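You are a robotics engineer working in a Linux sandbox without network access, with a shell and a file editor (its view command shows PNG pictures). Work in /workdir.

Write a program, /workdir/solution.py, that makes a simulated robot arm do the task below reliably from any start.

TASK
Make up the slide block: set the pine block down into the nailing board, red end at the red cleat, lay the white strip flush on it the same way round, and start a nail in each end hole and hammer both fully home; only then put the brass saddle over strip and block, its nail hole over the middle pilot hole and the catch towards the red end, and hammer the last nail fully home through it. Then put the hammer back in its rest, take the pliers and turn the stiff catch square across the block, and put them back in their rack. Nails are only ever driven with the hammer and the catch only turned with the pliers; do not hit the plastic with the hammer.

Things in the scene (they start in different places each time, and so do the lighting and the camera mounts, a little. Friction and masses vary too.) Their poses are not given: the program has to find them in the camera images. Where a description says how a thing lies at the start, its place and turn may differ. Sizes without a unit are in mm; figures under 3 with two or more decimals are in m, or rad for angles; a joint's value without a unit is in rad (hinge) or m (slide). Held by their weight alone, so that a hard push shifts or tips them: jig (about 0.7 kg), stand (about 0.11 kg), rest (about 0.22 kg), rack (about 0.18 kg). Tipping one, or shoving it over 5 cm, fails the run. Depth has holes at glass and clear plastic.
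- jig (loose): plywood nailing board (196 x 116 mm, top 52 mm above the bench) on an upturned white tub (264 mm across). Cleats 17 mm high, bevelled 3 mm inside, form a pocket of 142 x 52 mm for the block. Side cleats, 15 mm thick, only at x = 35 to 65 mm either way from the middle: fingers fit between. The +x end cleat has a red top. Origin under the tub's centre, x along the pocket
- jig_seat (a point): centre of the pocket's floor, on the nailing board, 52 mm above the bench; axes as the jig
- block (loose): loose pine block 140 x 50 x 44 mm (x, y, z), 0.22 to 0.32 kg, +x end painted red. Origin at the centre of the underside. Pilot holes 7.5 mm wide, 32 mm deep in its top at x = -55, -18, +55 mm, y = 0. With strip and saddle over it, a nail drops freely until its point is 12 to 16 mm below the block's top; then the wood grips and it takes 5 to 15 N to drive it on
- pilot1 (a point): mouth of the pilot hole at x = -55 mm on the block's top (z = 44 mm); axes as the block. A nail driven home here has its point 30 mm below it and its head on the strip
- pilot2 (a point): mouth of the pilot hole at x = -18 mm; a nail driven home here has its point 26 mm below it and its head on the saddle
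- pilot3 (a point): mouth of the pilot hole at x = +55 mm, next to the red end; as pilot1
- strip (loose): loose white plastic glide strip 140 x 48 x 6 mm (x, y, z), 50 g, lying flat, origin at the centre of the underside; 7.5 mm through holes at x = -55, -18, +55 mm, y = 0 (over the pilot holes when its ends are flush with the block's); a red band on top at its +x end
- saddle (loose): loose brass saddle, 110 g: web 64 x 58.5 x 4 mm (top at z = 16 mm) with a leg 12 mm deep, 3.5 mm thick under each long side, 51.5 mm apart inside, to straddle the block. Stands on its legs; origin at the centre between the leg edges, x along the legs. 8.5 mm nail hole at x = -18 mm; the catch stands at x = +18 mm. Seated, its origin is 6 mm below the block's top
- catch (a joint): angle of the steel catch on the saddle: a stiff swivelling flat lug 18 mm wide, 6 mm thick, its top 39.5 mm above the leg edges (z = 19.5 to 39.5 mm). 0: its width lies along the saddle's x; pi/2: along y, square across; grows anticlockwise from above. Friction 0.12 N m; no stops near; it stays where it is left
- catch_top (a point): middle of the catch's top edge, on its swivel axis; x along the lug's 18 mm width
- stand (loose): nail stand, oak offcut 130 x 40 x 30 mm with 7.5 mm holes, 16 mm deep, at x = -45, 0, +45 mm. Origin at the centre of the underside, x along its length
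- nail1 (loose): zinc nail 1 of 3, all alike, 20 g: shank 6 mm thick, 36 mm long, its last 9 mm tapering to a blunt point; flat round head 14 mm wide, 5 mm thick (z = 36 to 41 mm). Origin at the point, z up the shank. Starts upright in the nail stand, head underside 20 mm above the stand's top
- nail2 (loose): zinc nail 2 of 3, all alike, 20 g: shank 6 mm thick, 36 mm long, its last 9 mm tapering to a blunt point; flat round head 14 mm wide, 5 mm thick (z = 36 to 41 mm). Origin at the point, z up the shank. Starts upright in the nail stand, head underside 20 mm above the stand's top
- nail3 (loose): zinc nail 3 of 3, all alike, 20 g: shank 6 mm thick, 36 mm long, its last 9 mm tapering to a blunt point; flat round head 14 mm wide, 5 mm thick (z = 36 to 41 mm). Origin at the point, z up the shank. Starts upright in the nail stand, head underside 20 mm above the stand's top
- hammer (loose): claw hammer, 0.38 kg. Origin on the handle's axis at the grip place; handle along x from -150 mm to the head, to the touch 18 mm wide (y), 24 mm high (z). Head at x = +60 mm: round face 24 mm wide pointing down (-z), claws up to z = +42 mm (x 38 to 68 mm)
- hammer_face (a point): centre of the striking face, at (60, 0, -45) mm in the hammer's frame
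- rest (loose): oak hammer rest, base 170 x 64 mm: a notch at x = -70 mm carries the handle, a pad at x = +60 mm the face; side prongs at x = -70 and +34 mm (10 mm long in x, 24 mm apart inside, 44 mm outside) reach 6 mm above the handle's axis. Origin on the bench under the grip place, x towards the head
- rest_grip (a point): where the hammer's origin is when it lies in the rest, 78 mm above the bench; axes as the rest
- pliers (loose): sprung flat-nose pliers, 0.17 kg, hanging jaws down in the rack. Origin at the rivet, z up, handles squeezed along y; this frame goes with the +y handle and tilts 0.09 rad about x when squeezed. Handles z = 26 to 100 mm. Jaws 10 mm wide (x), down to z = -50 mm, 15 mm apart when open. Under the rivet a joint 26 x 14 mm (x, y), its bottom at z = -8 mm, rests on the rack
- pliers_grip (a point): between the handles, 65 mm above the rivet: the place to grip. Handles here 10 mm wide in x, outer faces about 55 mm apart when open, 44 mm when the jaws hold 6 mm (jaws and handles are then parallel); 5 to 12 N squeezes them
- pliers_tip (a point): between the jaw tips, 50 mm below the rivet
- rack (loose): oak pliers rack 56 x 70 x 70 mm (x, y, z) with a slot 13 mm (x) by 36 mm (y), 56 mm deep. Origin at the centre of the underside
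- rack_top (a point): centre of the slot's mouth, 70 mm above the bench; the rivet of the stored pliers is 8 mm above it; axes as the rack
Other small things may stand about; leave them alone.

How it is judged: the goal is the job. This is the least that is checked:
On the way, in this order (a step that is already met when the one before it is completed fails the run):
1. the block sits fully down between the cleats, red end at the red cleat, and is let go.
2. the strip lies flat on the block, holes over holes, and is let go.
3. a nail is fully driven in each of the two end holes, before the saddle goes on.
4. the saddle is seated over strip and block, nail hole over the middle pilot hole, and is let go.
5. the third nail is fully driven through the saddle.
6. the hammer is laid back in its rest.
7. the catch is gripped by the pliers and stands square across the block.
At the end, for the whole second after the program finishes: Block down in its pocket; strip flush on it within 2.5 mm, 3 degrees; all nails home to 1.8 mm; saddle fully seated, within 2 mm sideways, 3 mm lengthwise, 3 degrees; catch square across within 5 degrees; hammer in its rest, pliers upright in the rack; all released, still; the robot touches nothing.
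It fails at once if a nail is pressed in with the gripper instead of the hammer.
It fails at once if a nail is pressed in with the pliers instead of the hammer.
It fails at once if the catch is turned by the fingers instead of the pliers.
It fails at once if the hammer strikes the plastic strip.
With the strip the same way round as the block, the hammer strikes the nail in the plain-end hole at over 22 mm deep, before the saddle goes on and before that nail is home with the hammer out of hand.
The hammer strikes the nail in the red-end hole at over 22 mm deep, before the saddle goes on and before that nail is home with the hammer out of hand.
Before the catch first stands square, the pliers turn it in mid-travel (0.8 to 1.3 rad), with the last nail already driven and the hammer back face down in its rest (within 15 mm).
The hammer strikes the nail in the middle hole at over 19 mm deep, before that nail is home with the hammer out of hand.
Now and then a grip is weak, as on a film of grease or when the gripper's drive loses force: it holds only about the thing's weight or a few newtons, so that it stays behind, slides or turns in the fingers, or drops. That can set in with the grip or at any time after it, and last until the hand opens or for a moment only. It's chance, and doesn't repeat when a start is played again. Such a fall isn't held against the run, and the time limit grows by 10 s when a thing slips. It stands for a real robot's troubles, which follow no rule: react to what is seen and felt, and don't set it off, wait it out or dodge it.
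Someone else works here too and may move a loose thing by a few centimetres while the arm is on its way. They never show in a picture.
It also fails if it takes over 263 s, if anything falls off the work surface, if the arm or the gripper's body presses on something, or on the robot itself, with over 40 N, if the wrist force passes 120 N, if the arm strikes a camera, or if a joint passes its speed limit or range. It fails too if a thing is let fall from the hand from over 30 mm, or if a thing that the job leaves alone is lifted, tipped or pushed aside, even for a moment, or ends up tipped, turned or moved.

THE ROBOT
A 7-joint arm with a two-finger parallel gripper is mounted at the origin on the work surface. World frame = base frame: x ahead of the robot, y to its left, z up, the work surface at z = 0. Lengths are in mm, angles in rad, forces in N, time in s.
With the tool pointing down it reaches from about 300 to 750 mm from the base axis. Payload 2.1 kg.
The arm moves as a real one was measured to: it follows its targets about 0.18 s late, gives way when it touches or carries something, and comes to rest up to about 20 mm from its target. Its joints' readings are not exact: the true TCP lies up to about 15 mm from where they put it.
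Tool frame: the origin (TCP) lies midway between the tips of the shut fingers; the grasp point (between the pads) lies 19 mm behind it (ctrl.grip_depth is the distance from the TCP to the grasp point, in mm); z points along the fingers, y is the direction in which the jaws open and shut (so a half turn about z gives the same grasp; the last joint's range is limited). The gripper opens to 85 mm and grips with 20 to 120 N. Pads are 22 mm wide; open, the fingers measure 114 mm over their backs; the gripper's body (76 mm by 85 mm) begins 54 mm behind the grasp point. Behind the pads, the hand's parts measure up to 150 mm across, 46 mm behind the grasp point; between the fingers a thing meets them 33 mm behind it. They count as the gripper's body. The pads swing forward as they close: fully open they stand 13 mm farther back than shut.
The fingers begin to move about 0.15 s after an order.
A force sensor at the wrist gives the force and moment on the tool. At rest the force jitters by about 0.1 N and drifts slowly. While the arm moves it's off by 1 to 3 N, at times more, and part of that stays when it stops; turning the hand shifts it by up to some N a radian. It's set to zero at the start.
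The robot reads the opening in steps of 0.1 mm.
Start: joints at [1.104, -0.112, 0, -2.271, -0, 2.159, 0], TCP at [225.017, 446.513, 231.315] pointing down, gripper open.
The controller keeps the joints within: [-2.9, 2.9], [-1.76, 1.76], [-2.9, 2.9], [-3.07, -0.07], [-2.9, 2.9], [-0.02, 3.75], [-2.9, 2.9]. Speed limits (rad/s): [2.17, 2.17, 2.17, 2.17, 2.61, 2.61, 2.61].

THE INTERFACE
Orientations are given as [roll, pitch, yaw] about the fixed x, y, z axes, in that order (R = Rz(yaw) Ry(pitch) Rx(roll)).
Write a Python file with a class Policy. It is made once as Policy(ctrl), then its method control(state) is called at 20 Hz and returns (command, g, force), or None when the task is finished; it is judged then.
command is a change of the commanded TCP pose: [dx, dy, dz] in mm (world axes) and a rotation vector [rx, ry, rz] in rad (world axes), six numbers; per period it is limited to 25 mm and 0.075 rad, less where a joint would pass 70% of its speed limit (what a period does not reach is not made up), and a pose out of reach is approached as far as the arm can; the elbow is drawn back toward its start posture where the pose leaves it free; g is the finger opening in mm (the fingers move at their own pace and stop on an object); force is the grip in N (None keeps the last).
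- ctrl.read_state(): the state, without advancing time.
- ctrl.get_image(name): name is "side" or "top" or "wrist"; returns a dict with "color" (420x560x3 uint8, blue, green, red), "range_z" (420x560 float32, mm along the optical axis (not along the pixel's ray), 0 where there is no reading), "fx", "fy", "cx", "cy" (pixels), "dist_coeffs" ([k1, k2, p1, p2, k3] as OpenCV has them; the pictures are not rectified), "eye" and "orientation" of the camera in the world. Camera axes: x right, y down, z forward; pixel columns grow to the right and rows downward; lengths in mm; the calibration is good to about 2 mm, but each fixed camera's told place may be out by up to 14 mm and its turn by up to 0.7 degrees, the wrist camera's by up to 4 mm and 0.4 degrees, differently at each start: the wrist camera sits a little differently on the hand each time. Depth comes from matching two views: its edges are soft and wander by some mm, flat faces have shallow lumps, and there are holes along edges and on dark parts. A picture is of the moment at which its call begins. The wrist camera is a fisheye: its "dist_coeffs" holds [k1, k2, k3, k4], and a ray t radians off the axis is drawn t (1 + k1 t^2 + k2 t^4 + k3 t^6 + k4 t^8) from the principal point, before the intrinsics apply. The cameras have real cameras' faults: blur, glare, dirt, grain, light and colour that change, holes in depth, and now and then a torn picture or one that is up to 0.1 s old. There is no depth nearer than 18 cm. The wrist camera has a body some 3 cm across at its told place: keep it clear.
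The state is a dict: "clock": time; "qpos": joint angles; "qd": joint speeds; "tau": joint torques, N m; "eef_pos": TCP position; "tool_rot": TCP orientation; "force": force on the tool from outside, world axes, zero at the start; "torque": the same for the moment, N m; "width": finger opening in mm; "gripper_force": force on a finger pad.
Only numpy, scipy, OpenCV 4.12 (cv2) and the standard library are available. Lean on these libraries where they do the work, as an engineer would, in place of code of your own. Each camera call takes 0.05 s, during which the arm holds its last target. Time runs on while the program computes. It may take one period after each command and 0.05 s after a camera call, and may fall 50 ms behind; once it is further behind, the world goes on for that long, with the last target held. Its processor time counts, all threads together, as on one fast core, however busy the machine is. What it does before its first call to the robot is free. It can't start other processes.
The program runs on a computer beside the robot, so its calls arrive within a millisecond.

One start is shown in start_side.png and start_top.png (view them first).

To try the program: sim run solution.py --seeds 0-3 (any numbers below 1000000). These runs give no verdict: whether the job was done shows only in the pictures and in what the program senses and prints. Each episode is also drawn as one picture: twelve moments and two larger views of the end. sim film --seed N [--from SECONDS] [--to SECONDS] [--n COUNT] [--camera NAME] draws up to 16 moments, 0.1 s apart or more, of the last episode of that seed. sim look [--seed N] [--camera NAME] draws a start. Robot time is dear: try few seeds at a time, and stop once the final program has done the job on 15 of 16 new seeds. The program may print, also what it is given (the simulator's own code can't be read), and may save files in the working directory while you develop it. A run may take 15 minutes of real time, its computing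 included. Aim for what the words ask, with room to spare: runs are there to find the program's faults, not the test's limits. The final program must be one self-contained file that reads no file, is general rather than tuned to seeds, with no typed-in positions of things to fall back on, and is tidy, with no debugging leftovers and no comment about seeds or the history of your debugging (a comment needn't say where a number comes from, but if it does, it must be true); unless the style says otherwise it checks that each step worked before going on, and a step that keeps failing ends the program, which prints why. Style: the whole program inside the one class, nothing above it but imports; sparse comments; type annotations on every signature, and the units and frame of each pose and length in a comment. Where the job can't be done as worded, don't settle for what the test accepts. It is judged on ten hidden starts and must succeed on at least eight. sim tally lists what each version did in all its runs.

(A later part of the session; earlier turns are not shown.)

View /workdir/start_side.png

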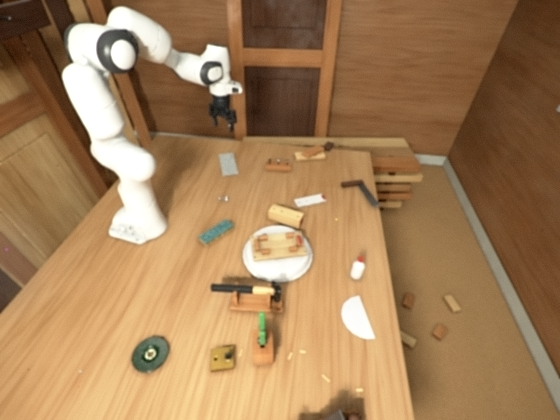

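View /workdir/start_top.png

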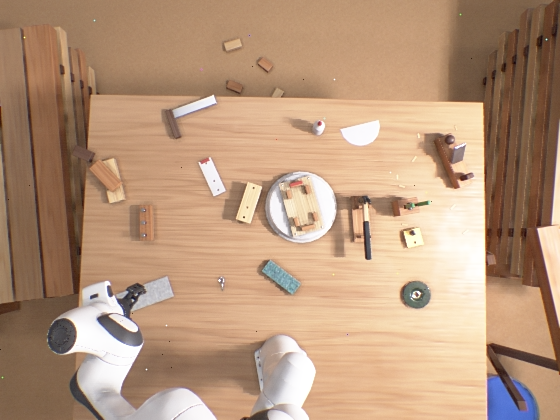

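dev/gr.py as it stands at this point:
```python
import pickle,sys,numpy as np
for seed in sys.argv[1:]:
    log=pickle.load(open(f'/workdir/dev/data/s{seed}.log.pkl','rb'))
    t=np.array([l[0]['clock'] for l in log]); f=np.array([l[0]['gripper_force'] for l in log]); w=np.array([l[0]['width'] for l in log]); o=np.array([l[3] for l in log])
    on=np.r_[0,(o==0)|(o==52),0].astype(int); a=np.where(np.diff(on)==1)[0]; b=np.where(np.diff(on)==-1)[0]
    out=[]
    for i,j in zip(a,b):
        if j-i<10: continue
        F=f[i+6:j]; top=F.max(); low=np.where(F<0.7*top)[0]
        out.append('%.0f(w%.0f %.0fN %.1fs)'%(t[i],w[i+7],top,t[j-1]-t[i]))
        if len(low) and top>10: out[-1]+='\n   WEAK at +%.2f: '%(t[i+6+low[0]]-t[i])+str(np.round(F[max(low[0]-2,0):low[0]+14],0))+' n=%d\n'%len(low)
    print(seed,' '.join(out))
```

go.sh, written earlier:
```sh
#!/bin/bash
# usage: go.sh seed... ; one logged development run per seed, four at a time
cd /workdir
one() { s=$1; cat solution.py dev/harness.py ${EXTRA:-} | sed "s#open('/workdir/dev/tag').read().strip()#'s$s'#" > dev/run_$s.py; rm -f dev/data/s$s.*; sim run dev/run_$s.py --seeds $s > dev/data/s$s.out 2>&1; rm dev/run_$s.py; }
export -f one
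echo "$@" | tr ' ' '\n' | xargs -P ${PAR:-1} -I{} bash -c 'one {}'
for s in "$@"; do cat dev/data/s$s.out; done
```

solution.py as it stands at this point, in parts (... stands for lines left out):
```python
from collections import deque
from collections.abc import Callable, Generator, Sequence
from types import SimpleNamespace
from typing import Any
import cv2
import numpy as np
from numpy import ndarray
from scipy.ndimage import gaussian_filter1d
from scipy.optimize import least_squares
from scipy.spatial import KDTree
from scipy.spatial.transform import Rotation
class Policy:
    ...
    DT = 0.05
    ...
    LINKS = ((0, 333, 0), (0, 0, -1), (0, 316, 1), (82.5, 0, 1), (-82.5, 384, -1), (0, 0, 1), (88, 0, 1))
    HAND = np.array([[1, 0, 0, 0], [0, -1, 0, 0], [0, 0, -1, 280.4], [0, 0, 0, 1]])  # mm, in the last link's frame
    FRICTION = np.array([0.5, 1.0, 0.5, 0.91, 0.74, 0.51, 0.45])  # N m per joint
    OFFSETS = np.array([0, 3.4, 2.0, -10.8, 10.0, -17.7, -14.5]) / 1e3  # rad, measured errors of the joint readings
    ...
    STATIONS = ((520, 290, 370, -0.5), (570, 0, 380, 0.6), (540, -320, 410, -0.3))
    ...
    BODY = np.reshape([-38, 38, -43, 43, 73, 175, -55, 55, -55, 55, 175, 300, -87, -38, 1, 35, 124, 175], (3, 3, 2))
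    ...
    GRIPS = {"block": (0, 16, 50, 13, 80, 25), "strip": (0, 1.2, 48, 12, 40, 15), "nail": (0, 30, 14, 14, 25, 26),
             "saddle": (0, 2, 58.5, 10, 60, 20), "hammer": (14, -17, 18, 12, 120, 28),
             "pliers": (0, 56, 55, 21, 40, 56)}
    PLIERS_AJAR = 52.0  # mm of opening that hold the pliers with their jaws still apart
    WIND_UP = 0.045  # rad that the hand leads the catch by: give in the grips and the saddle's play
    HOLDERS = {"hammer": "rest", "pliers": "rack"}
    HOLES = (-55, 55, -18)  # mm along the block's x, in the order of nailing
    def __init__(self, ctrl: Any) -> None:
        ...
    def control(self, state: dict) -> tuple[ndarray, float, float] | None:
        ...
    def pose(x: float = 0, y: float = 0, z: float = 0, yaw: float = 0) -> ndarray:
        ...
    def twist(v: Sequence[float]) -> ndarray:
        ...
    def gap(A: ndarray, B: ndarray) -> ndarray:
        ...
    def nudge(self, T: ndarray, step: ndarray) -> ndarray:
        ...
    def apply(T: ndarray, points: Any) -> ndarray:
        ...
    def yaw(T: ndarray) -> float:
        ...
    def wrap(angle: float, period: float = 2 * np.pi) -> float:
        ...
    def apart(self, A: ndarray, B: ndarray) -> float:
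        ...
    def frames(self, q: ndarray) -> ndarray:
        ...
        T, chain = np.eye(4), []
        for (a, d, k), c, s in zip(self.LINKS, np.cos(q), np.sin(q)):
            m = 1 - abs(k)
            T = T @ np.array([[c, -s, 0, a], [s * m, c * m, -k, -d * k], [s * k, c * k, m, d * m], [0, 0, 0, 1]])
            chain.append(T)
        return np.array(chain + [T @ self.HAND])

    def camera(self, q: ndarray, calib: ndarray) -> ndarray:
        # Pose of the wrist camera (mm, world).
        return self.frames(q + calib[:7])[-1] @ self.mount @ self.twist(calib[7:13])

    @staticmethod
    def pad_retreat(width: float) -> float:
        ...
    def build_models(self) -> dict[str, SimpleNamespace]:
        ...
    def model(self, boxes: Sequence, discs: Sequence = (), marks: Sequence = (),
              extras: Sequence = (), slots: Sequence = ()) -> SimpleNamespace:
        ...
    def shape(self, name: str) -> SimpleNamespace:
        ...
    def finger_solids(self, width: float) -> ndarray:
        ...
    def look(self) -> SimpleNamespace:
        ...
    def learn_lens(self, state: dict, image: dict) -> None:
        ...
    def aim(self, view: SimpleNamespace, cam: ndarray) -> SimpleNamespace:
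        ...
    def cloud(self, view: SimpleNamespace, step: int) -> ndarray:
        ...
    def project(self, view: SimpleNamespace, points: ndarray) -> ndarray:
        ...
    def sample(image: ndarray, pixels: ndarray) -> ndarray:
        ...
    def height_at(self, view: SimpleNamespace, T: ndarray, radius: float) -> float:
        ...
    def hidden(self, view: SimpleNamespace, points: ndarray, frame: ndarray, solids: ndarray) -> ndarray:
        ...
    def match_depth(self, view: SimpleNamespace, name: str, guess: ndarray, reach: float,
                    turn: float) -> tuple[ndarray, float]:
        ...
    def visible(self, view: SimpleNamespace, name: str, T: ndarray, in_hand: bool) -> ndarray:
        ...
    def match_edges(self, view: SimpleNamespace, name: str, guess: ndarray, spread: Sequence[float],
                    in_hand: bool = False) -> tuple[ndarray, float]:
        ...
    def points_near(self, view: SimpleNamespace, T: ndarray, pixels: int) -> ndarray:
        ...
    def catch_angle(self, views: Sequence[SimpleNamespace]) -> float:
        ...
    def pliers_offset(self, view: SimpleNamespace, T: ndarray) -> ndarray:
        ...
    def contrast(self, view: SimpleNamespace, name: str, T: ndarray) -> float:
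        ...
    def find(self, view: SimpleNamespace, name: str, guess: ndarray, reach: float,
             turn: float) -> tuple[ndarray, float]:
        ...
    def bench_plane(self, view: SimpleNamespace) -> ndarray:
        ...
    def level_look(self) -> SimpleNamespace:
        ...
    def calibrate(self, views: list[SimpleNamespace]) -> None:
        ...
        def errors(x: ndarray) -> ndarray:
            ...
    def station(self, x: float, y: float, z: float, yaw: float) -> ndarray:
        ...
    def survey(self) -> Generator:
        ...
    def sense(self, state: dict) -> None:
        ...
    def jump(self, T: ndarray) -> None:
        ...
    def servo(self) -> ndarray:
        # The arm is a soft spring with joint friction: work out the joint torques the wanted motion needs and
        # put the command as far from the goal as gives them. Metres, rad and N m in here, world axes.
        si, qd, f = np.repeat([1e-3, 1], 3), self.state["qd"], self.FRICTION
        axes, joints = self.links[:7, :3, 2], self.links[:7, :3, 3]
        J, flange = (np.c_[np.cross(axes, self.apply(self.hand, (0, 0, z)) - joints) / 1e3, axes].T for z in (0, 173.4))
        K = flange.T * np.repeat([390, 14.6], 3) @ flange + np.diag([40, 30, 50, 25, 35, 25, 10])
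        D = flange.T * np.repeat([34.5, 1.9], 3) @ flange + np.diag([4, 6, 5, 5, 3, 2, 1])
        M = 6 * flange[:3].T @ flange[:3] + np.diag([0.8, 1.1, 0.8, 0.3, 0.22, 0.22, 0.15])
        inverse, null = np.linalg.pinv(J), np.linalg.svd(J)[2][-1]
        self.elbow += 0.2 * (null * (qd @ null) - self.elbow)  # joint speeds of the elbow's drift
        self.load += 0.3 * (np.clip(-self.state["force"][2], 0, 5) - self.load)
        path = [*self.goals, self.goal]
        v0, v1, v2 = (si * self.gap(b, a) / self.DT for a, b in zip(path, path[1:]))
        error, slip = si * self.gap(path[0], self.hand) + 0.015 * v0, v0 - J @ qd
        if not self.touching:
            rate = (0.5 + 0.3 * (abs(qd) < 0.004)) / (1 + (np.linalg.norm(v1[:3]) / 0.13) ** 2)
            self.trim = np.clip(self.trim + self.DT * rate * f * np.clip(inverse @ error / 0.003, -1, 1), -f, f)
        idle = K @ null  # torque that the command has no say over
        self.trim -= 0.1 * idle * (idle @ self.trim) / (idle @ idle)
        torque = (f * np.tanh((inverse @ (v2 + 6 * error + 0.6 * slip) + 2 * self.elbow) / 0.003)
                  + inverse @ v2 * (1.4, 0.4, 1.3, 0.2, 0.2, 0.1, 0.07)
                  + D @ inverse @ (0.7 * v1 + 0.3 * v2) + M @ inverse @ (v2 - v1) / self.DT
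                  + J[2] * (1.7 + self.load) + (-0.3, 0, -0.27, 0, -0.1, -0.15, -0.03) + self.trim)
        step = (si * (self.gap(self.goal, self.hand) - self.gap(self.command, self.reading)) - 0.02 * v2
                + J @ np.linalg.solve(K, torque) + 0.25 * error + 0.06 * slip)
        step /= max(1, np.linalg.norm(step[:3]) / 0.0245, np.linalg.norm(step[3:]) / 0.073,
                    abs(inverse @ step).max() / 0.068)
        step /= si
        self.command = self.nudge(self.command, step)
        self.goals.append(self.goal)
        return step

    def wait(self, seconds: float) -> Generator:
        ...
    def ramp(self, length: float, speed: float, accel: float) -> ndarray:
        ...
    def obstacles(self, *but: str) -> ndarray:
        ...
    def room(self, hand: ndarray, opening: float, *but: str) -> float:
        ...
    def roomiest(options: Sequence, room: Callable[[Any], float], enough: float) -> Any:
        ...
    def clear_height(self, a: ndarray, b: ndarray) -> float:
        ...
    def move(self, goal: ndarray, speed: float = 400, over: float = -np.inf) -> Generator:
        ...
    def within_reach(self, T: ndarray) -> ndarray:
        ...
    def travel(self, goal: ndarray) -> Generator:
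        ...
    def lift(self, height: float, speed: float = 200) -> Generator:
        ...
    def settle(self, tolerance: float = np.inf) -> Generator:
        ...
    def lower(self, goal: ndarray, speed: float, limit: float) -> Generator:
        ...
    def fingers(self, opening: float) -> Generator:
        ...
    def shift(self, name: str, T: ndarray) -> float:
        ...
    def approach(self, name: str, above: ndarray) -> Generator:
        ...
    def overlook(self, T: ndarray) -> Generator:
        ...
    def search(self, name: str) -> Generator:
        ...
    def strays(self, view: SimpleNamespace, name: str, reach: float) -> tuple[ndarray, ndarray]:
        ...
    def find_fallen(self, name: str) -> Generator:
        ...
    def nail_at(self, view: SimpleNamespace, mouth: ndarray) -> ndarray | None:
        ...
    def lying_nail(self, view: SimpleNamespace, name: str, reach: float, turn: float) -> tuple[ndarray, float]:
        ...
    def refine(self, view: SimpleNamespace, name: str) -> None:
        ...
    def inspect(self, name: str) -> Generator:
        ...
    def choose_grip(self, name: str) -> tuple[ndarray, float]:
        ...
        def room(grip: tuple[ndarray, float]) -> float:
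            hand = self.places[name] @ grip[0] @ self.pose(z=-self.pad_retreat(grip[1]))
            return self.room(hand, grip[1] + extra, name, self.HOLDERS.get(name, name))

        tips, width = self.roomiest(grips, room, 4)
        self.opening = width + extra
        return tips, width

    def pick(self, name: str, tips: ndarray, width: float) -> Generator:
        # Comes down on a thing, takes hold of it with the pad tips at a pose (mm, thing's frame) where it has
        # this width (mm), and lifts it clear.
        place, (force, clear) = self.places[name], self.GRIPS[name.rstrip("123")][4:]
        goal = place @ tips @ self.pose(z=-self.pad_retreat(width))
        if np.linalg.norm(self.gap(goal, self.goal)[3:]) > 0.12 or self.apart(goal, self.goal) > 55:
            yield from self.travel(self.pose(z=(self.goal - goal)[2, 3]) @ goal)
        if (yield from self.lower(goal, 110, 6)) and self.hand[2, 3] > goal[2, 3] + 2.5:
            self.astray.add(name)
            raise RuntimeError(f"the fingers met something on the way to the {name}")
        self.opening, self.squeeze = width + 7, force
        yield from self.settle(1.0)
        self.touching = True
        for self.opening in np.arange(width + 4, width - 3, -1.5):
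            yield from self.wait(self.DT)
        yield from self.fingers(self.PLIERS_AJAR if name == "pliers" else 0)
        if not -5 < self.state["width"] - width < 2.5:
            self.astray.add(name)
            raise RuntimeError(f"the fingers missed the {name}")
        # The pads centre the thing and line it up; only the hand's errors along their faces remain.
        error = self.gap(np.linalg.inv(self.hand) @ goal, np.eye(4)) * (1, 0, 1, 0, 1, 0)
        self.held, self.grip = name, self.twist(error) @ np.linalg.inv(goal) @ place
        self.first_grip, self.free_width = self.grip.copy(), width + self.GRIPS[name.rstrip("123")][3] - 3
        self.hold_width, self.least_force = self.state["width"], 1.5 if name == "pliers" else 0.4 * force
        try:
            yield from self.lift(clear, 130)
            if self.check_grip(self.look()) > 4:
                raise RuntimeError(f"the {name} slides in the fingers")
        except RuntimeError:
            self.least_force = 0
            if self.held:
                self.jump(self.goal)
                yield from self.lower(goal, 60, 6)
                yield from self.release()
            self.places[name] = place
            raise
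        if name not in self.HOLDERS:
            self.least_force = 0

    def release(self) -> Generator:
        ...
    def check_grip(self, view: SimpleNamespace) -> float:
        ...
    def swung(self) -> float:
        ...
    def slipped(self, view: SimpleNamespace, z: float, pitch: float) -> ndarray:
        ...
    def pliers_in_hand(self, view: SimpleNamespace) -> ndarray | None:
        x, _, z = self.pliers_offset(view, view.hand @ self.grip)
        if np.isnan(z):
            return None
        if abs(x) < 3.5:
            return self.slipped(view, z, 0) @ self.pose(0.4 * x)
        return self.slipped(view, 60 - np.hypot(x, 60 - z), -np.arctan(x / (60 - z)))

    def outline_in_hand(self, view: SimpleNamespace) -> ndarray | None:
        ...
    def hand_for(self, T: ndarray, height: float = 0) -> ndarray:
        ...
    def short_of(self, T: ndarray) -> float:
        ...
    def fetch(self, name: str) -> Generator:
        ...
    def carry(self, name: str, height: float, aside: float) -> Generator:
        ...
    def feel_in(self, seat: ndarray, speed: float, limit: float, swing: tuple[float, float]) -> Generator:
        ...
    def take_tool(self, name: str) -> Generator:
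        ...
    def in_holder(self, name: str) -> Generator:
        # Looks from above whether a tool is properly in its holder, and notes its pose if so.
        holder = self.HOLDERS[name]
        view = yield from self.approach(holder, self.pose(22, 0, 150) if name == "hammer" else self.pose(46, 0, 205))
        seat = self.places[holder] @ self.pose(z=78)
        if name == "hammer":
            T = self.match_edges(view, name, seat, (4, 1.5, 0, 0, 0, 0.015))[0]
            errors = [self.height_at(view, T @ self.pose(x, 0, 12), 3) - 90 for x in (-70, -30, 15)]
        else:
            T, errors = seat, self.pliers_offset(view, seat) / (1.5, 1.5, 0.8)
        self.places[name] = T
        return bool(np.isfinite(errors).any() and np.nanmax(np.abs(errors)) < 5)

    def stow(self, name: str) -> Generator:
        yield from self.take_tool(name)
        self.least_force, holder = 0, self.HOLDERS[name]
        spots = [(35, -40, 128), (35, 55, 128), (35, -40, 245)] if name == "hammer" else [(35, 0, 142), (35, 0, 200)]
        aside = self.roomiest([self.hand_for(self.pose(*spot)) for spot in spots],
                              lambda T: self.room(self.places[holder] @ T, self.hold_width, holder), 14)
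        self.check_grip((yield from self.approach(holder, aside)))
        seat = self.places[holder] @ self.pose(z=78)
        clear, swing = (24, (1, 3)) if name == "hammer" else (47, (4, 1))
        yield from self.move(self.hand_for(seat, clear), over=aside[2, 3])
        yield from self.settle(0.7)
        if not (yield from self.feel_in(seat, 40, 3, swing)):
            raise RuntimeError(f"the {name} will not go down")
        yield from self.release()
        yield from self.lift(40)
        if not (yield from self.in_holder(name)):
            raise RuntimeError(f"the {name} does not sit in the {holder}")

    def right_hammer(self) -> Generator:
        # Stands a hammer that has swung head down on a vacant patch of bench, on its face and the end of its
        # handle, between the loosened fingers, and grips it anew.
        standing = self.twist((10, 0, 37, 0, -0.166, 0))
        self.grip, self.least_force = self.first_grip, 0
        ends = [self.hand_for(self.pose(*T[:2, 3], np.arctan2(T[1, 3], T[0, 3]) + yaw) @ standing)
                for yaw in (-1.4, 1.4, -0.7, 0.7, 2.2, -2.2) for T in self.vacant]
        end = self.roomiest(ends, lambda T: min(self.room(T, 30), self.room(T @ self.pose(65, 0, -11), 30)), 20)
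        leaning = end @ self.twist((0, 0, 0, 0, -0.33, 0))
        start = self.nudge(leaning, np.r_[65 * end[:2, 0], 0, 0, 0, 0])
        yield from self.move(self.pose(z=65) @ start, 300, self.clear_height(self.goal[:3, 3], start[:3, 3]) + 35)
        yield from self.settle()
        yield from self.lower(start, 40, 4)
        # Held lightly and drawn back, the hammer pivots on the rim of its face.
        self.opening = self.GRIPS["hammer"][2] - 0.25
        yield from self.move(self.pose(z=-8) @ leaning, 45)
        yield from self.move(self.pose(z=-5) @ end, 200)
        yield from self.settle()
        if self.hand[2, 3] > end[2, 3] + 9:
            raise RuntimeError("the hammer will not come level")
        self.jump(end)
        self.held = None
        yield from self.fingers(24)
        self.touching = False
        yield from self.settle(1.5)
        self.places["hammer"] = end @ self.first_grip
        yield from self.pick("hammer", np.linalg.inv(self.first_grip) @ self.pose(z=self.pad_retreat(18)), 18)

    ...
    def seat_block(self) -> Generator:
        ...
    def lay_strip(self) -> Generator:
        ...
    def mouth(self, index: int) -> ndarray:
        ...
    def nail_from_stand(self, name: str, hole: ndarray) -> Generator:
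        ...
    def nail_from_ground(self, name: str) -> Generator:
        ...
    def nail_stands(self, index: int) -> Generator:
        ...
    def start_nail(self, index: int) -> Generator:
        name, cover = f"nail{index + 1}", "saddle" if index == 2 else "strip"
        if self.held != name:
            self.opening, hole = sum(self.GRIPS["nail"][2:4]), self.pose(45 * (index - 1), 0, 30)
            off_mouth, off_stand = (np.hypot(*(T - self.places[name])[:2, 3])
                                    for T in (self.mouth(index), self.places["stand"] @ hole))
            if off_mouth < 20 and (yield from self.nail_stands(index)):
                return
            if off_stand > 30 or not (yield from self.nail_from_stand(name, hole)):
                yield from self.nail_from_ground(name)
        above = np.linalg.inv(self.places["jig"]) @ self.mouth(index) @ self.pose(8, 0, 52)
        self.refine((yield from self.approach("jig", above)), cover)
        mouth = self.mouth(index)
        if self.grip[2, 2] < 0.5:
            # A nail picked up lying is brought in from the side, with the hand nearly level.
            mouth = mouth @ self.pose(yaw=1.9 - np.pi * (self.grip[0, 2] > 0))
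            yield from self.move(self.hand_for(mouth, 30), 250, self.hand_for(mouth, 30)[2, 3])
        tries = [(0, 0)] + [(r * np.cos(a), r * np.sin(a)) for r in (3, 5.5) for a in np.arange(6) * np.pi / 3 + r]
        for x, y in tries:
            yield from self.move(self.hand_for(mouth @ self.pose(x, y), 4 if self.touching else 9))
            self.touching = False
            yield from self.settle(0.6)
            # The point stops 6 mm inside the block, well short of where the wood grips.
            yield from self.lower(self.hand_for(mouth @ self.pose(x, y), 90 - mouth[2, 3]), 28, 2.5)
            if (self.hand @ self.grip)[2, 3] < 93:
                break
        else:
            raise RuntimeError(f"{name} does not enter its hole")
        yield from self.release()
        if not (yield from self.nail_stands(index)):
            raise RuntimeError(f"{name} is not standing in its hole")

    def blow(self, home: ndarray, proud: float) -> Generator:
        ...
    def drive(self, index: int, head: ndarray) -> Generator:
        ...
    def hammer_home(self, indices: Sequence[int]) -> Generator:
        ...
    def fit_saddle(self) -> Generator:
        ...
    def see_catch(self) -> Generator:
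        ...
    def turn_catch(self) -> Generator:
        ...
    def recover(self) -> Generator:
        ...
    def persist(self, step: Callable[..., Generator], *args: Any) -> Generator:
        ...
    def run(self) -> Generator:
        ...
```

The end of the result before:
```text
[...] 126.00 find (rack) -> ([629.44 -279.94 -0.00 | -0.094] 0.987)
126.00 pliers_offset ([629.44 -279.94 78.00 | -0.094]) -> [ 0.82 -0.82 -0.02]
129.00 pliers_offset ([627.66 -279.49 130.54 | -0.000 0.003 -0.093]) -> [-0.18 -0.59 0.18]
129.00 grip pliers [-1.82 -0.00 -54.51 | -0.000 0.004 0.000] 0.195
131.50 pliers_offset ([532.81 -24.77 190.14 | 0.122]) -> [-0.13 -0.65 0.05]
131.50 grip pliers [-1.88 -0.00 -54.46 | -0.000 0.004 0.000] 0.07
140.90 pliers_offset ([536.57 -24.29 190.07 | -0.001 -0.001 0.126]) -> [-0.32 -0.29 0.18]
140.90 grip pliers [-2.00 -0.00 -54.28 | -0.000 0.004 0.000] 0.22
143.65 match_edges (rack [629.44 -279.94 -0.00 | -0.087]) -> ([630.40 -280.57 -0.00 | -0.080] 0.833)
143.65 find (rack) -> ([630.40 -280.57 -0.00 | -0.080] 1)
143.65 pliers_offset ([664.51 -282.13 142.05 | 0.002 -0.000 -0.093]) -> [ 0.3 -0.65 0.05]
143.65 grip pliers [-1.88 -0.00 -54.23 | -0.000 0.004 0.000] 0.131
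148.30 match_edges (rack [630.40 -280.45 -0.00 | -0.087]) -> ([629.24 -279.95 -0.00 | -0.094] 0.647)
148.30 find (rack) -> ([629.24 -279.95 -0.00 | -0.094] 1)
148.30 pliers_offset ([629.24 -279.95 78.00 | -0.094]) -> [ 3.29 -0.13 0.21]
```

```bash
cd /workdir && cp solution.py dev/sol_c.py && python3 - <<'E'
s=open('solution.py').read()
def rep(a,b):
    global s
    assert s.count(a)==1,(s.count(a),a)
    s=s.replace(a,b)
rep('''    def camera(self, q: ndarray, calib: ndarray) -> ndarray:''','''    def jacobian(self, frames: ndarray, z: float = 0) -> ndarray:
        # Speed (m/s, rad/s, base axes) per joint speed of a point z (mm) up the hand's axis.
        axes, arms = frames[:7, :3, 2], self.apply(frames[7], (0, 0, z)) - frames[:7, :3, 3]
        return np.c_[np.cross(axes, arms) / 1e3, axes].T

    def camera(self, q: ndarray, calib: ndarray) -> ndarray:''')
rep('''        axes, joints = self.links[:7, :3, 2], self.links[:7, :3, 3]
        J, flange = (np.c_[np.cross(axes, self.apply(self.hand, (0, 0, z)) - joints) / 1e3, axes].T for z in (0, 173.4))
''','''        J, flange = self.jacobian(self.links), self.jacobian(self.links, 173.4)
''')
rep('''            self.trim = np.clip(self.trim + self.DT * rate * f * np.clip(inverse @ error / 0.003, -1, 1), -f, f)
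''','''            self.trim += self.DT * rate * f * np.clip(inverse @ error / 0.003, -1, 1)
            self.trim = np.clip(self.trim, -2.5 * f, 2.5 * f)
''')
rep('''        step = (si * (self.gap(self.goal, self.hand) - self.gap(self.command, self.reading)) - 0.02 * v2
                + J @ np.linalg.solve(K, torque) + 0.25 * error + 0.06 * slip)
        step /= max(1, np.linalg.norm(step[:3]) / 0.0245, np.linalg.norm(step[3:]) / 0.073,
                    abs(inverse @ step).max() / 0.068)
''','''        lead = si * self.gap(self.command, self.reading)
        step = (si * self.gap(self.goal, self.hand) - lead - 0.02 * v2
                + J @ np.linalg.solve(K, torque) + 0.25 * error + 0.06 * slip)
        # A step beyond the controller's limits would be cut short there, and `command` would no longer be true.
        ahead = self.jacobian(self.frames(self.state["qpos"] + inverse @ (lead + step)))
        step /= max(1, np.linalg.norm(step[:3]) / 0.0245, np.linalg.norm(step[3:]) / 0.073,
                    abs(np.linalg.pinv(ahead) @ step).max() / 0.068)
''')
rep('''        x, _, z = self.pliers_offset(view, view.hand @ self.grip)
        if np.isnan(z):
            return None
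        if abs(x) < 3.5:
            return self.slipped(view, z, 0) @ self.pose(0.4 * x)
''','''        # Seen from this side, the handles hide the far part of the joint, which draws it towards the camera.
        x, _, z = self.pliers_offset(view, view.hand @ self.grip) + (1.3, 0, 0)
        if np.isnan(z):
            return None
        if abs(x) < 5.5:
            return self.slipped(view, z, 0) @ self.pose(0.5 * x)
''')
rep('''            T, errors = seat, self.pliers_offset(view, seat) / (1.5, 1.5, 0.8)
''','''            offset = self.pliers_offset(view, seat)
            T, errors = seat @ self.pose(0.6 * np.clip(np.nan_to_num(offset[0]), -4, 4)), offset / (1.5, 1.5, 0.8)
''')
rep('''    def pick(self, name: str, tips: ndarray, width: float) -> Generator:
        # Comes down on a thing, takes hold of it with the pad tips at a pose (mm, thing's frame) where it has
        # this width (mm), and lifts it clear.
''','''    def pick(self, name: str, tips: ndarray, width: float, slack: float = 4) -> Generator:
        # Comes down on a thing, takes hold of it with the pad tips at a pose (mm, thing's frame) where it has
        # this width (mm), and lifts it clear. It may then be up to `slack` (mm) from where it was expected.
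''')
rep("if self.check_grip(self.look()) > 4:","if self.check_grip(self.look()) > slack:")
rep("@ self.pose(z=self.pad_retreat(18)), 18)","@ self.pose(z=self.pad_retreat(18)), 18, 15)")
rep('''        yield from self.take_tool(name)
        self.least_force, holder = 0, self.HOLDERS[name]
''','''        if self.held != name:
            if (yield from self.in_holder(name)):
                return
            yield from self.pick(name, *self.choose_grip(name))
        self.least_force, holder = 0, self.HOLDERS[name]
''')
open('solution.py','w').write(s)
E
time PAR=4 dev/go.sh 100 101 102 103
```

```text
seed 100: ran (157.89 s, 0.89 s of it while the program computed)
  peaks (forces smoothed over 0.04 s; joint_speed as a share of its limit): {'wrist_N': 25.9, 'joint_speed': 0.59}
seed 100 drawn, picture: /workdir/pics/film_36_100.png
1 run
seed 101: ran (165.46 s, 0.76 s of it while the program computed)
  peaks (forces smoothed over 0.04 s; joint_speed as a share of its limit): {'wrist_N': 23.92, 'joint_speed': 0.63}
  printed:
    hammer_home, try 1: the hammer slides in the fingers
    hammer_home, try 2: the grip on the hammer is weak
seed 101 drawn, picture: /workdir/pics/film_34_101.png
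1 run
seed 102: ran (150.99 s, 0.79 s of it while the program computed)
  peaks (forces smoothed over 0.04 s; joint_speed as a share of its limit): {'wrist_N': 26.77, 'joint_speed': 0.59}; upsets: ['block was moved 26 mm at 1.0 s']
seed 102 drawn, picture: /workdir/pics/film_37_102.png
1 run
seed 103: ran (155.35 s, 0.9 s of it while the program computed)
  peaks (forces smoothed over 0.04 s; joint_speed as a share of its limit): {'wrist_N': 28.18, 'joint_speed': 0.61}; upsets: ['block was moved 18 mm at 0.7 s']
  printed:
    hammer_home, try 1: the grip on the hammer is weak
seed 103 drawn, picture: /workdir/pics/film_35_103.png
1 run

real	4m38.847s
user	0m0.130s
sys	0m0.052s
```

View /workdir/pics/film_34_101.png

```bash
cd /workdir && cat > dev/sum.sh <<'E'
#!/bin/bash
for s in "$@"; do echo "== $s"; grep -h "nail_at\|catch_angle\|pliers_offset\|grip pliers\|grip hammer\|!!\|blow" /workdir/dev/data/s$s.txt | sed 's/ -\?0.000 -\?0.000//g; s/  */ /g; s/([^)]*) ->/->/; s/ z [0-9.]* err.*F/ F/' | cut -c1-110; done
E
chmod +x dev/sum.sh; dev/sum.sh 100 101; python3 dev/gr.py 100 101 102 103; cat dev/o2.py
```

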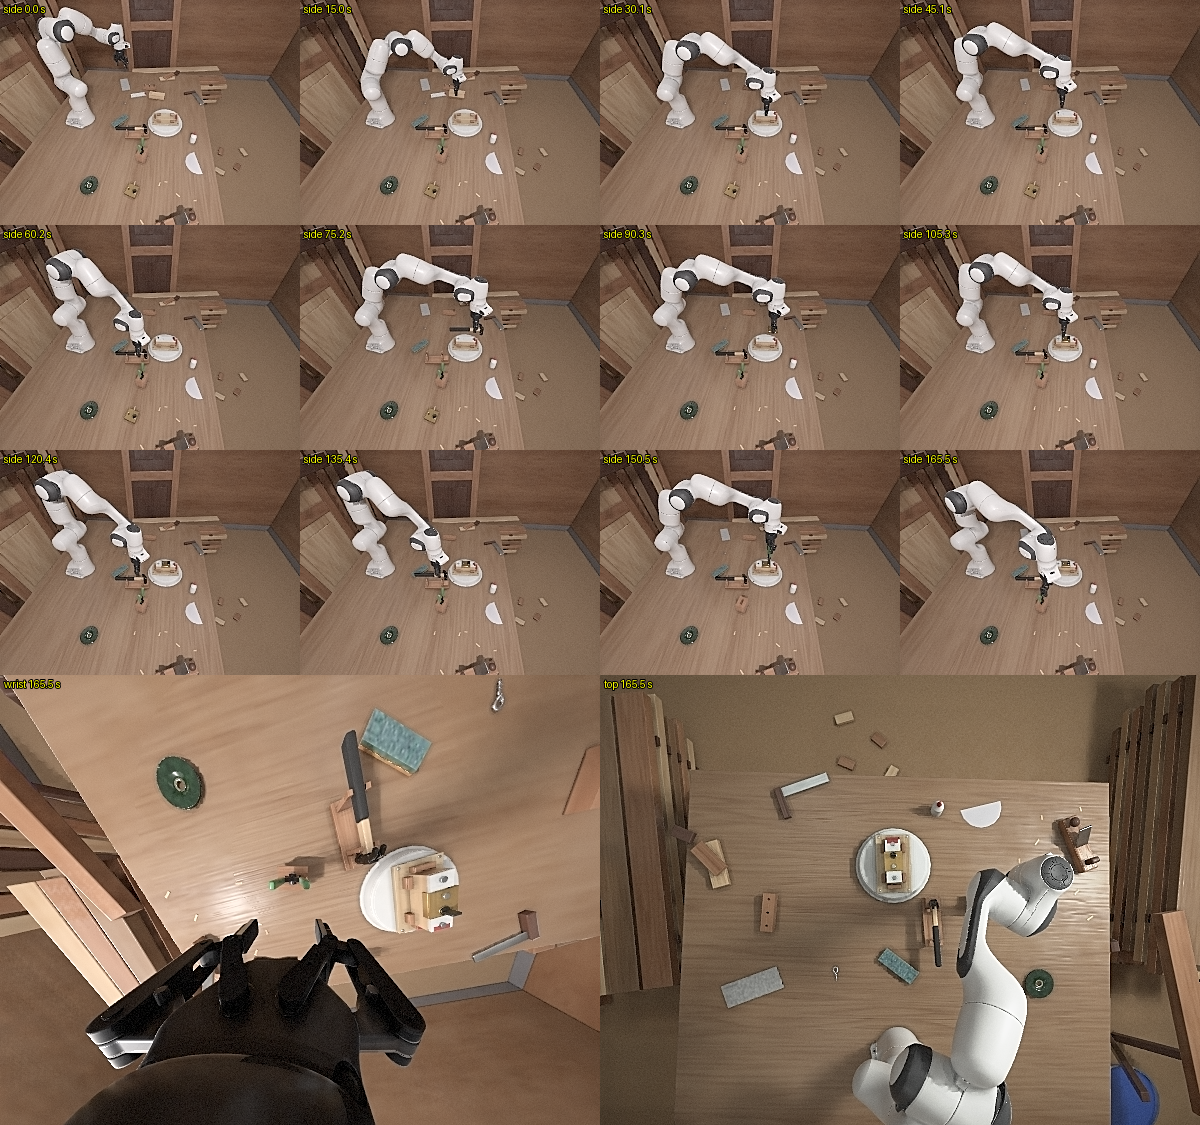

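```text
== 100
 36.16 nail_at -> [-0.83 0.25 24.8 ]
 45.06 nail_at -> [-0.34 3.27 14.42]
 47.66 nail_at -> [-1.46 0. 24.7 ]
 57.36 nail_at -> [-1.4 3.69 12.46]
 62.31 grip hammer [-16.04 0.82 16.78 | -0.000 -0.004 -0.002] 2.75
 65.51 grip hammer [-16.06 0.74 17.71 | -0.000 -0.012 -0.003] 1.29
 65.51 nail_at -> [ 0.39 2.44 14.36]
 65.51 nail_at -> [-1.02 3.33 12.3 ]
 68.66 blow -> 2.61 F [-1.32 -0.63 -2.36] w 16.1 117.3
 69.76 blow -> -0.535 F [-1.49 -0.14 2.5 ] w 16.1 118.3
 73.46 blow -> 2.25 F [-1.08 0.06 -2.51] w 16.1 117.8
 74.56 blow -> -0.488 F [-1.87 -0.24 3.1 ] w 16.1 118.9
 76.21 grip hammer [-16.63 0.74 17.40 | -0.000 -0.040 -0.002] 2.09
 76.21 nail_at -> [0.39 0.21 5.27]
 76.21 nail_at -> [0.96 0.06 4.75]
 79.56 grip hammer [-16.36 0.89 17.21 | -0.000 -0.034 -0.002] 0.703
 99.21 nail_at -> [-2.01 -0.17 24.81]
108.81 nail_at -> [-1.91 2.68 9.19]
113.91 grip hammer [-16.48 0.83 17.05 | -0.000 -0.005 -0.003] 3.14
117.31 grip hammer [-16.42 0.76 17.92 | -0.000 -0.013 -0.003] 1.24
117.31 nail_at -> [-1.87 2.9 9.21]
120.51 blow -> 1.88 F [ 0.33 0.23 -1.85] w 16.1 117.3
121.51 blow -> 0.339 F [-3.25 -0.21 5.68] w 16.1 118.6
123.71 grip hammer [-16.45 0.86 18.39 | -0.000 -0.027 -0.001] 1.22
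123.71 nail_at -> [-0.56 1.22 5.6 ]
126.71 grip hammer [-16.45 0.92 18.03 | -0.000 -0.022 -0.001] 0.621
133.11 pliers_offset -> [ 1.87 -1.19 0.23]
136.11 pliers_offset -> [-3.33 0.05 0.22]
136.11 grip pliers [-2.30 -0.00 -54.46 | -0.000 0.004 -0.000] 1.04
138.66 pliers_offset -> [-2.09 -0.2 -0.04]
138.66 grip pliers [-2.69 -0.00 -54.50 | -0.000 0.004 -0.000] 0.397
138.66 catch_angle -> 0.454
148.31 pliers_offset -> [-2.9 -0.03 -0.07]
148.31 grip pliers [-3.49 -0.00 -54.57 | -0.000 0.004 -0.000] 0.801
148.31 catch_angle -> 1.59
150.86 pliers_offset -> [-1.33 0.17 -0.29]
150.86 grip pliers [-3.51 -0.00 -54.86 | -0.000 0.004 -0.000] 0.293
156.36 pliers_offset -> [-2.63 -0.07 -0.17]
== 101
 36.20 nail_at -> [-0.38 0.38 24.73]
 45.15 nail_at -> [-0.61 2.99 14.87]
 47.65 nail_at -> [-0.66 0.57 24.79]
 56.65 nail_at -> [-1.1 4.06 13.98]
 61.35 grip hammer [-13.49 0.88 18.35 | -0.000 0.006 -0.001] 2.32
 64.30 grip hammer [-15.51 0.77 18.58 | -0.000 -0.040 0.003] 4.32
 64.30 nail_at -> [ 0.01 2.03 14.83]
 64.30 nail_at -> [-1.43 3.42 14.08]
 67.25 blow -> 4.7 F [ 0.78 -0.18 -1.86] w 16.1 117.6
 68.35 blow -> 1.94 F [ 0.75 0.41 -2.01] w 16.1 118.1
 71.85 blow -> 4.82 F [-1.33 -0.08 -2.53] w 16.1 118.1
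 72.95 blow -> 1.77 F [-1.03 -0.89 2.94] w 16.1 119.1
 74.55 grip hammer [-14.06 1.16 19.35 | -0.000 -0.047 0.004] 2.08
 74.55 nail_at -> [0.89 0.79 4.78]
 74.55 nail_at -> [1.34 0.6 4.69]
 77.25 grip hammer [-15.01 0.96 18.21 | 0.000 -0.046 0.001] 1.66
 98.05 nail_at -> [-1. 0.38 24.76]
107.55 nail_at -> [-0.24 3.06 9.74]
112.10 grip hammer [-15.05 1.06 17.88 | -0.000 0.039 0.002] 4.06
113.10 !! pick the hammer slides in the fingers
113.10 !! take_tool the hammer slides in the fingers
113.10 !! hammer_home the hammer slides in the fingers
118.00 !! pick the grip on the hammer is weak
118.00 !! take_tool the grip on the hammer is weak
118.00 !! hammer_home the grip on the hammer is weak
122.65 grip hammer [-15.04 0.86 17.80 | -0.000 -0.002 -0.000] 2.04
125.60 grip hammer [-16.42 1.00 17.78 | -0.000 0.039 0.006] 3.49
125.60 nail_at -> [-0.25 2.56 9.85]
128.65 blow -> 4.25 F [ 0.02 0.01 -2.11] w 15.9 122.6
129.75 blow -> 2.78 F [-1.98 -0.44 4.41] w 15.9 123.6
132.00 grip hammer [-16.32 0.87 17.47 | -0.000 0.041 0.003] 0.528
132.00 nail_at -> [1.37 0.49 5.14]
134.70 grip hammer [-14.26 0.97 16.43 | -0.000 0.059 0.002] 3.22
141.00 pliers_offset -> [ 1.06 -0.23 0.26]
143.85 pliers_offset -> [-1.75 0.04 -0.15]
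143.85 grip pliers [-1.57 0.00 -54.41 | -0.000 0.004 -0.000] 0.272
146.60 pliers_offset -> [-1.62 0.15 0.28]
146.60 grip pliers [-1.73 0.00 -54.12 | -0.000 0.004 -0.000] 0.327
146.60 catch_angle -> 0.367
156.35 pliers_offset -> [-1.61 0.04 0.12]
156.35 grip pliers [-1.89 0.00 -54.00 | -0.000 0.004 -0.000] 0.195
156.35 catch_angle -> 1.59
159.05 pliers_offset -> [-0.64 -0.43 0.26]
159.05 grip pliers [-1.56 0.00 -53.75 | -0.000 0.004 -0.000] 0.417
164.00 pliers_offset -> [3.21 0.26 0.33]
100 14(w49 84N 5.6s) 25(w46 42N 6.9s) 38(w12 24N 5.8s) 49(w12 24N 6.7s) 61(w16 125N 20.6s) 88(w57 64N 6.8s) 101(w12 24N 6.6s) 113(w16 122N 16.1s) 135(w52 6N 6.8s) 142(w40 61N 12.0s)
   WEAK at +2.70: [61. 61.  7.  5.  5.  5.  5.  5.  5.  5.  5.  5.  5.  5.  5.  5.] n=178

101 14(w49 83N 5.4s) 25(w46 42N 6.9s) 38(w12 24N 6.0s) 49(w12 24N 5.9s) 60(w16 124N 19.1s) 86(w57 65N 7.4s) 100(w12 24N 6.5s) 111(w16 121N 1.7s)
   WEAK at +0.40: [118. 118.  75.  58.  56.  55.  55.  54.  52. 121. 121. 121. 121. 121.
 121. 121.] n=7
 117(w16 118N 1.0s)
   WEAK at +0.40: [118. 118.  47.  33.  32.  31.  31.  31.  31.  31.  31.  31.  31.  31.
  31.] n=13
 122(w16 127N 15.3s) 143(w52 6N 7.1s) 150(w40 61N 11.6s)
   WEAK at +2.85: [61. 61.  7.  5.  5.  5.  5.  5.  5.  5.  5.  5.  5.  5.  5.  5.] n=166

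102 14(w49 83N 5.5s) 24(w46 42N 6.1s) 36(w12 24N 5.8s) 47(w12 24N 5.8s) 58(w16 130N 21.0s) 84(w57 64N 6.8s) 97(w12 24N 6.0s) 108(w16 123N 15.2s) 129(w52 6N 6.5s) 136(w40 62N 11.7s)
   WEAK at +2.95: [62. 62.  7.  5.  5.  5.  5.  5.  5.  5.  5.  5.  5.  5.  5.  5.] n=167

103 13(w49 83N 5.6s) 25(w46 43N 5.4s) 36(w12 24N 5.8s)
   WEAK at +1.60: [24. 24. 15.  3.  2.  1. 24. 24. 24. 24. 24. 24. 24. 24. 24. 24.] n=4
 47(w12 24N 5.7s) 58(w17 118N 0.9s)
   WEAK at +0.35: [118.  66.  45.  42.  42.  42.  42.  42.  42.  42.  42.  42.  42.  42.] n=13
 63(w16 130N 21.4s) 90(w57 64N 6.8s) 102(w12 24N 6.0s) 113(w16 121N 14.6s) 134(w52 6N 6.4s) 140(w40 62N 11.2s)
   WEAK at +2.90: [62. 62.  7.  5.  6.  5.  5.  5.  5.  5.  5.  5.  5.  5.  5.  5.] n=159

from lib import *
out=[]
for seed in sys.argv[1:]:
    log,ims=load(seed); p=policy(ims)
    R=[r for r in ims if 'see_catch' in r['tag']]
    if not R: continue
    cv=[view(p,r) for r in R if r['st']['clock']>R[-1]['st']['clock']-1.5]; a=p.catch_angle(cv)
    S=p.places['saddle']@p.pose(18,0,39.5); g=np.dstack([*np.meshgrid(np.linspace(-20,20,480),np.linspace(-20,20,480)),np.zeros((480,480))])[...,[1,0,2]]
    im=np.mean([p.sample(v.color,p.project(v,p.apply(S,g))) for v in cv],0); lo,hi=np.percentile(im[140:340,120:360],(1,75)); im=np.clip((im-lo)/(hi-lo)*255,0,255).astype('u1')
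    for y in(204,276): cv2.line(im,(0,y),(170,y),(0,255,0)); cv2.line(im,(310,y),(480,y),(0,255,0))
    cv2.putText(im,'%s %.2f saddle-strip %.3f'%(seed,a,p.yaw(S)-p.yaw(p.places['strip'])),(4,16),0,.6,(0,0,255),2); out.append(im)
tile(out,4,'/workdir/m3.png')
```

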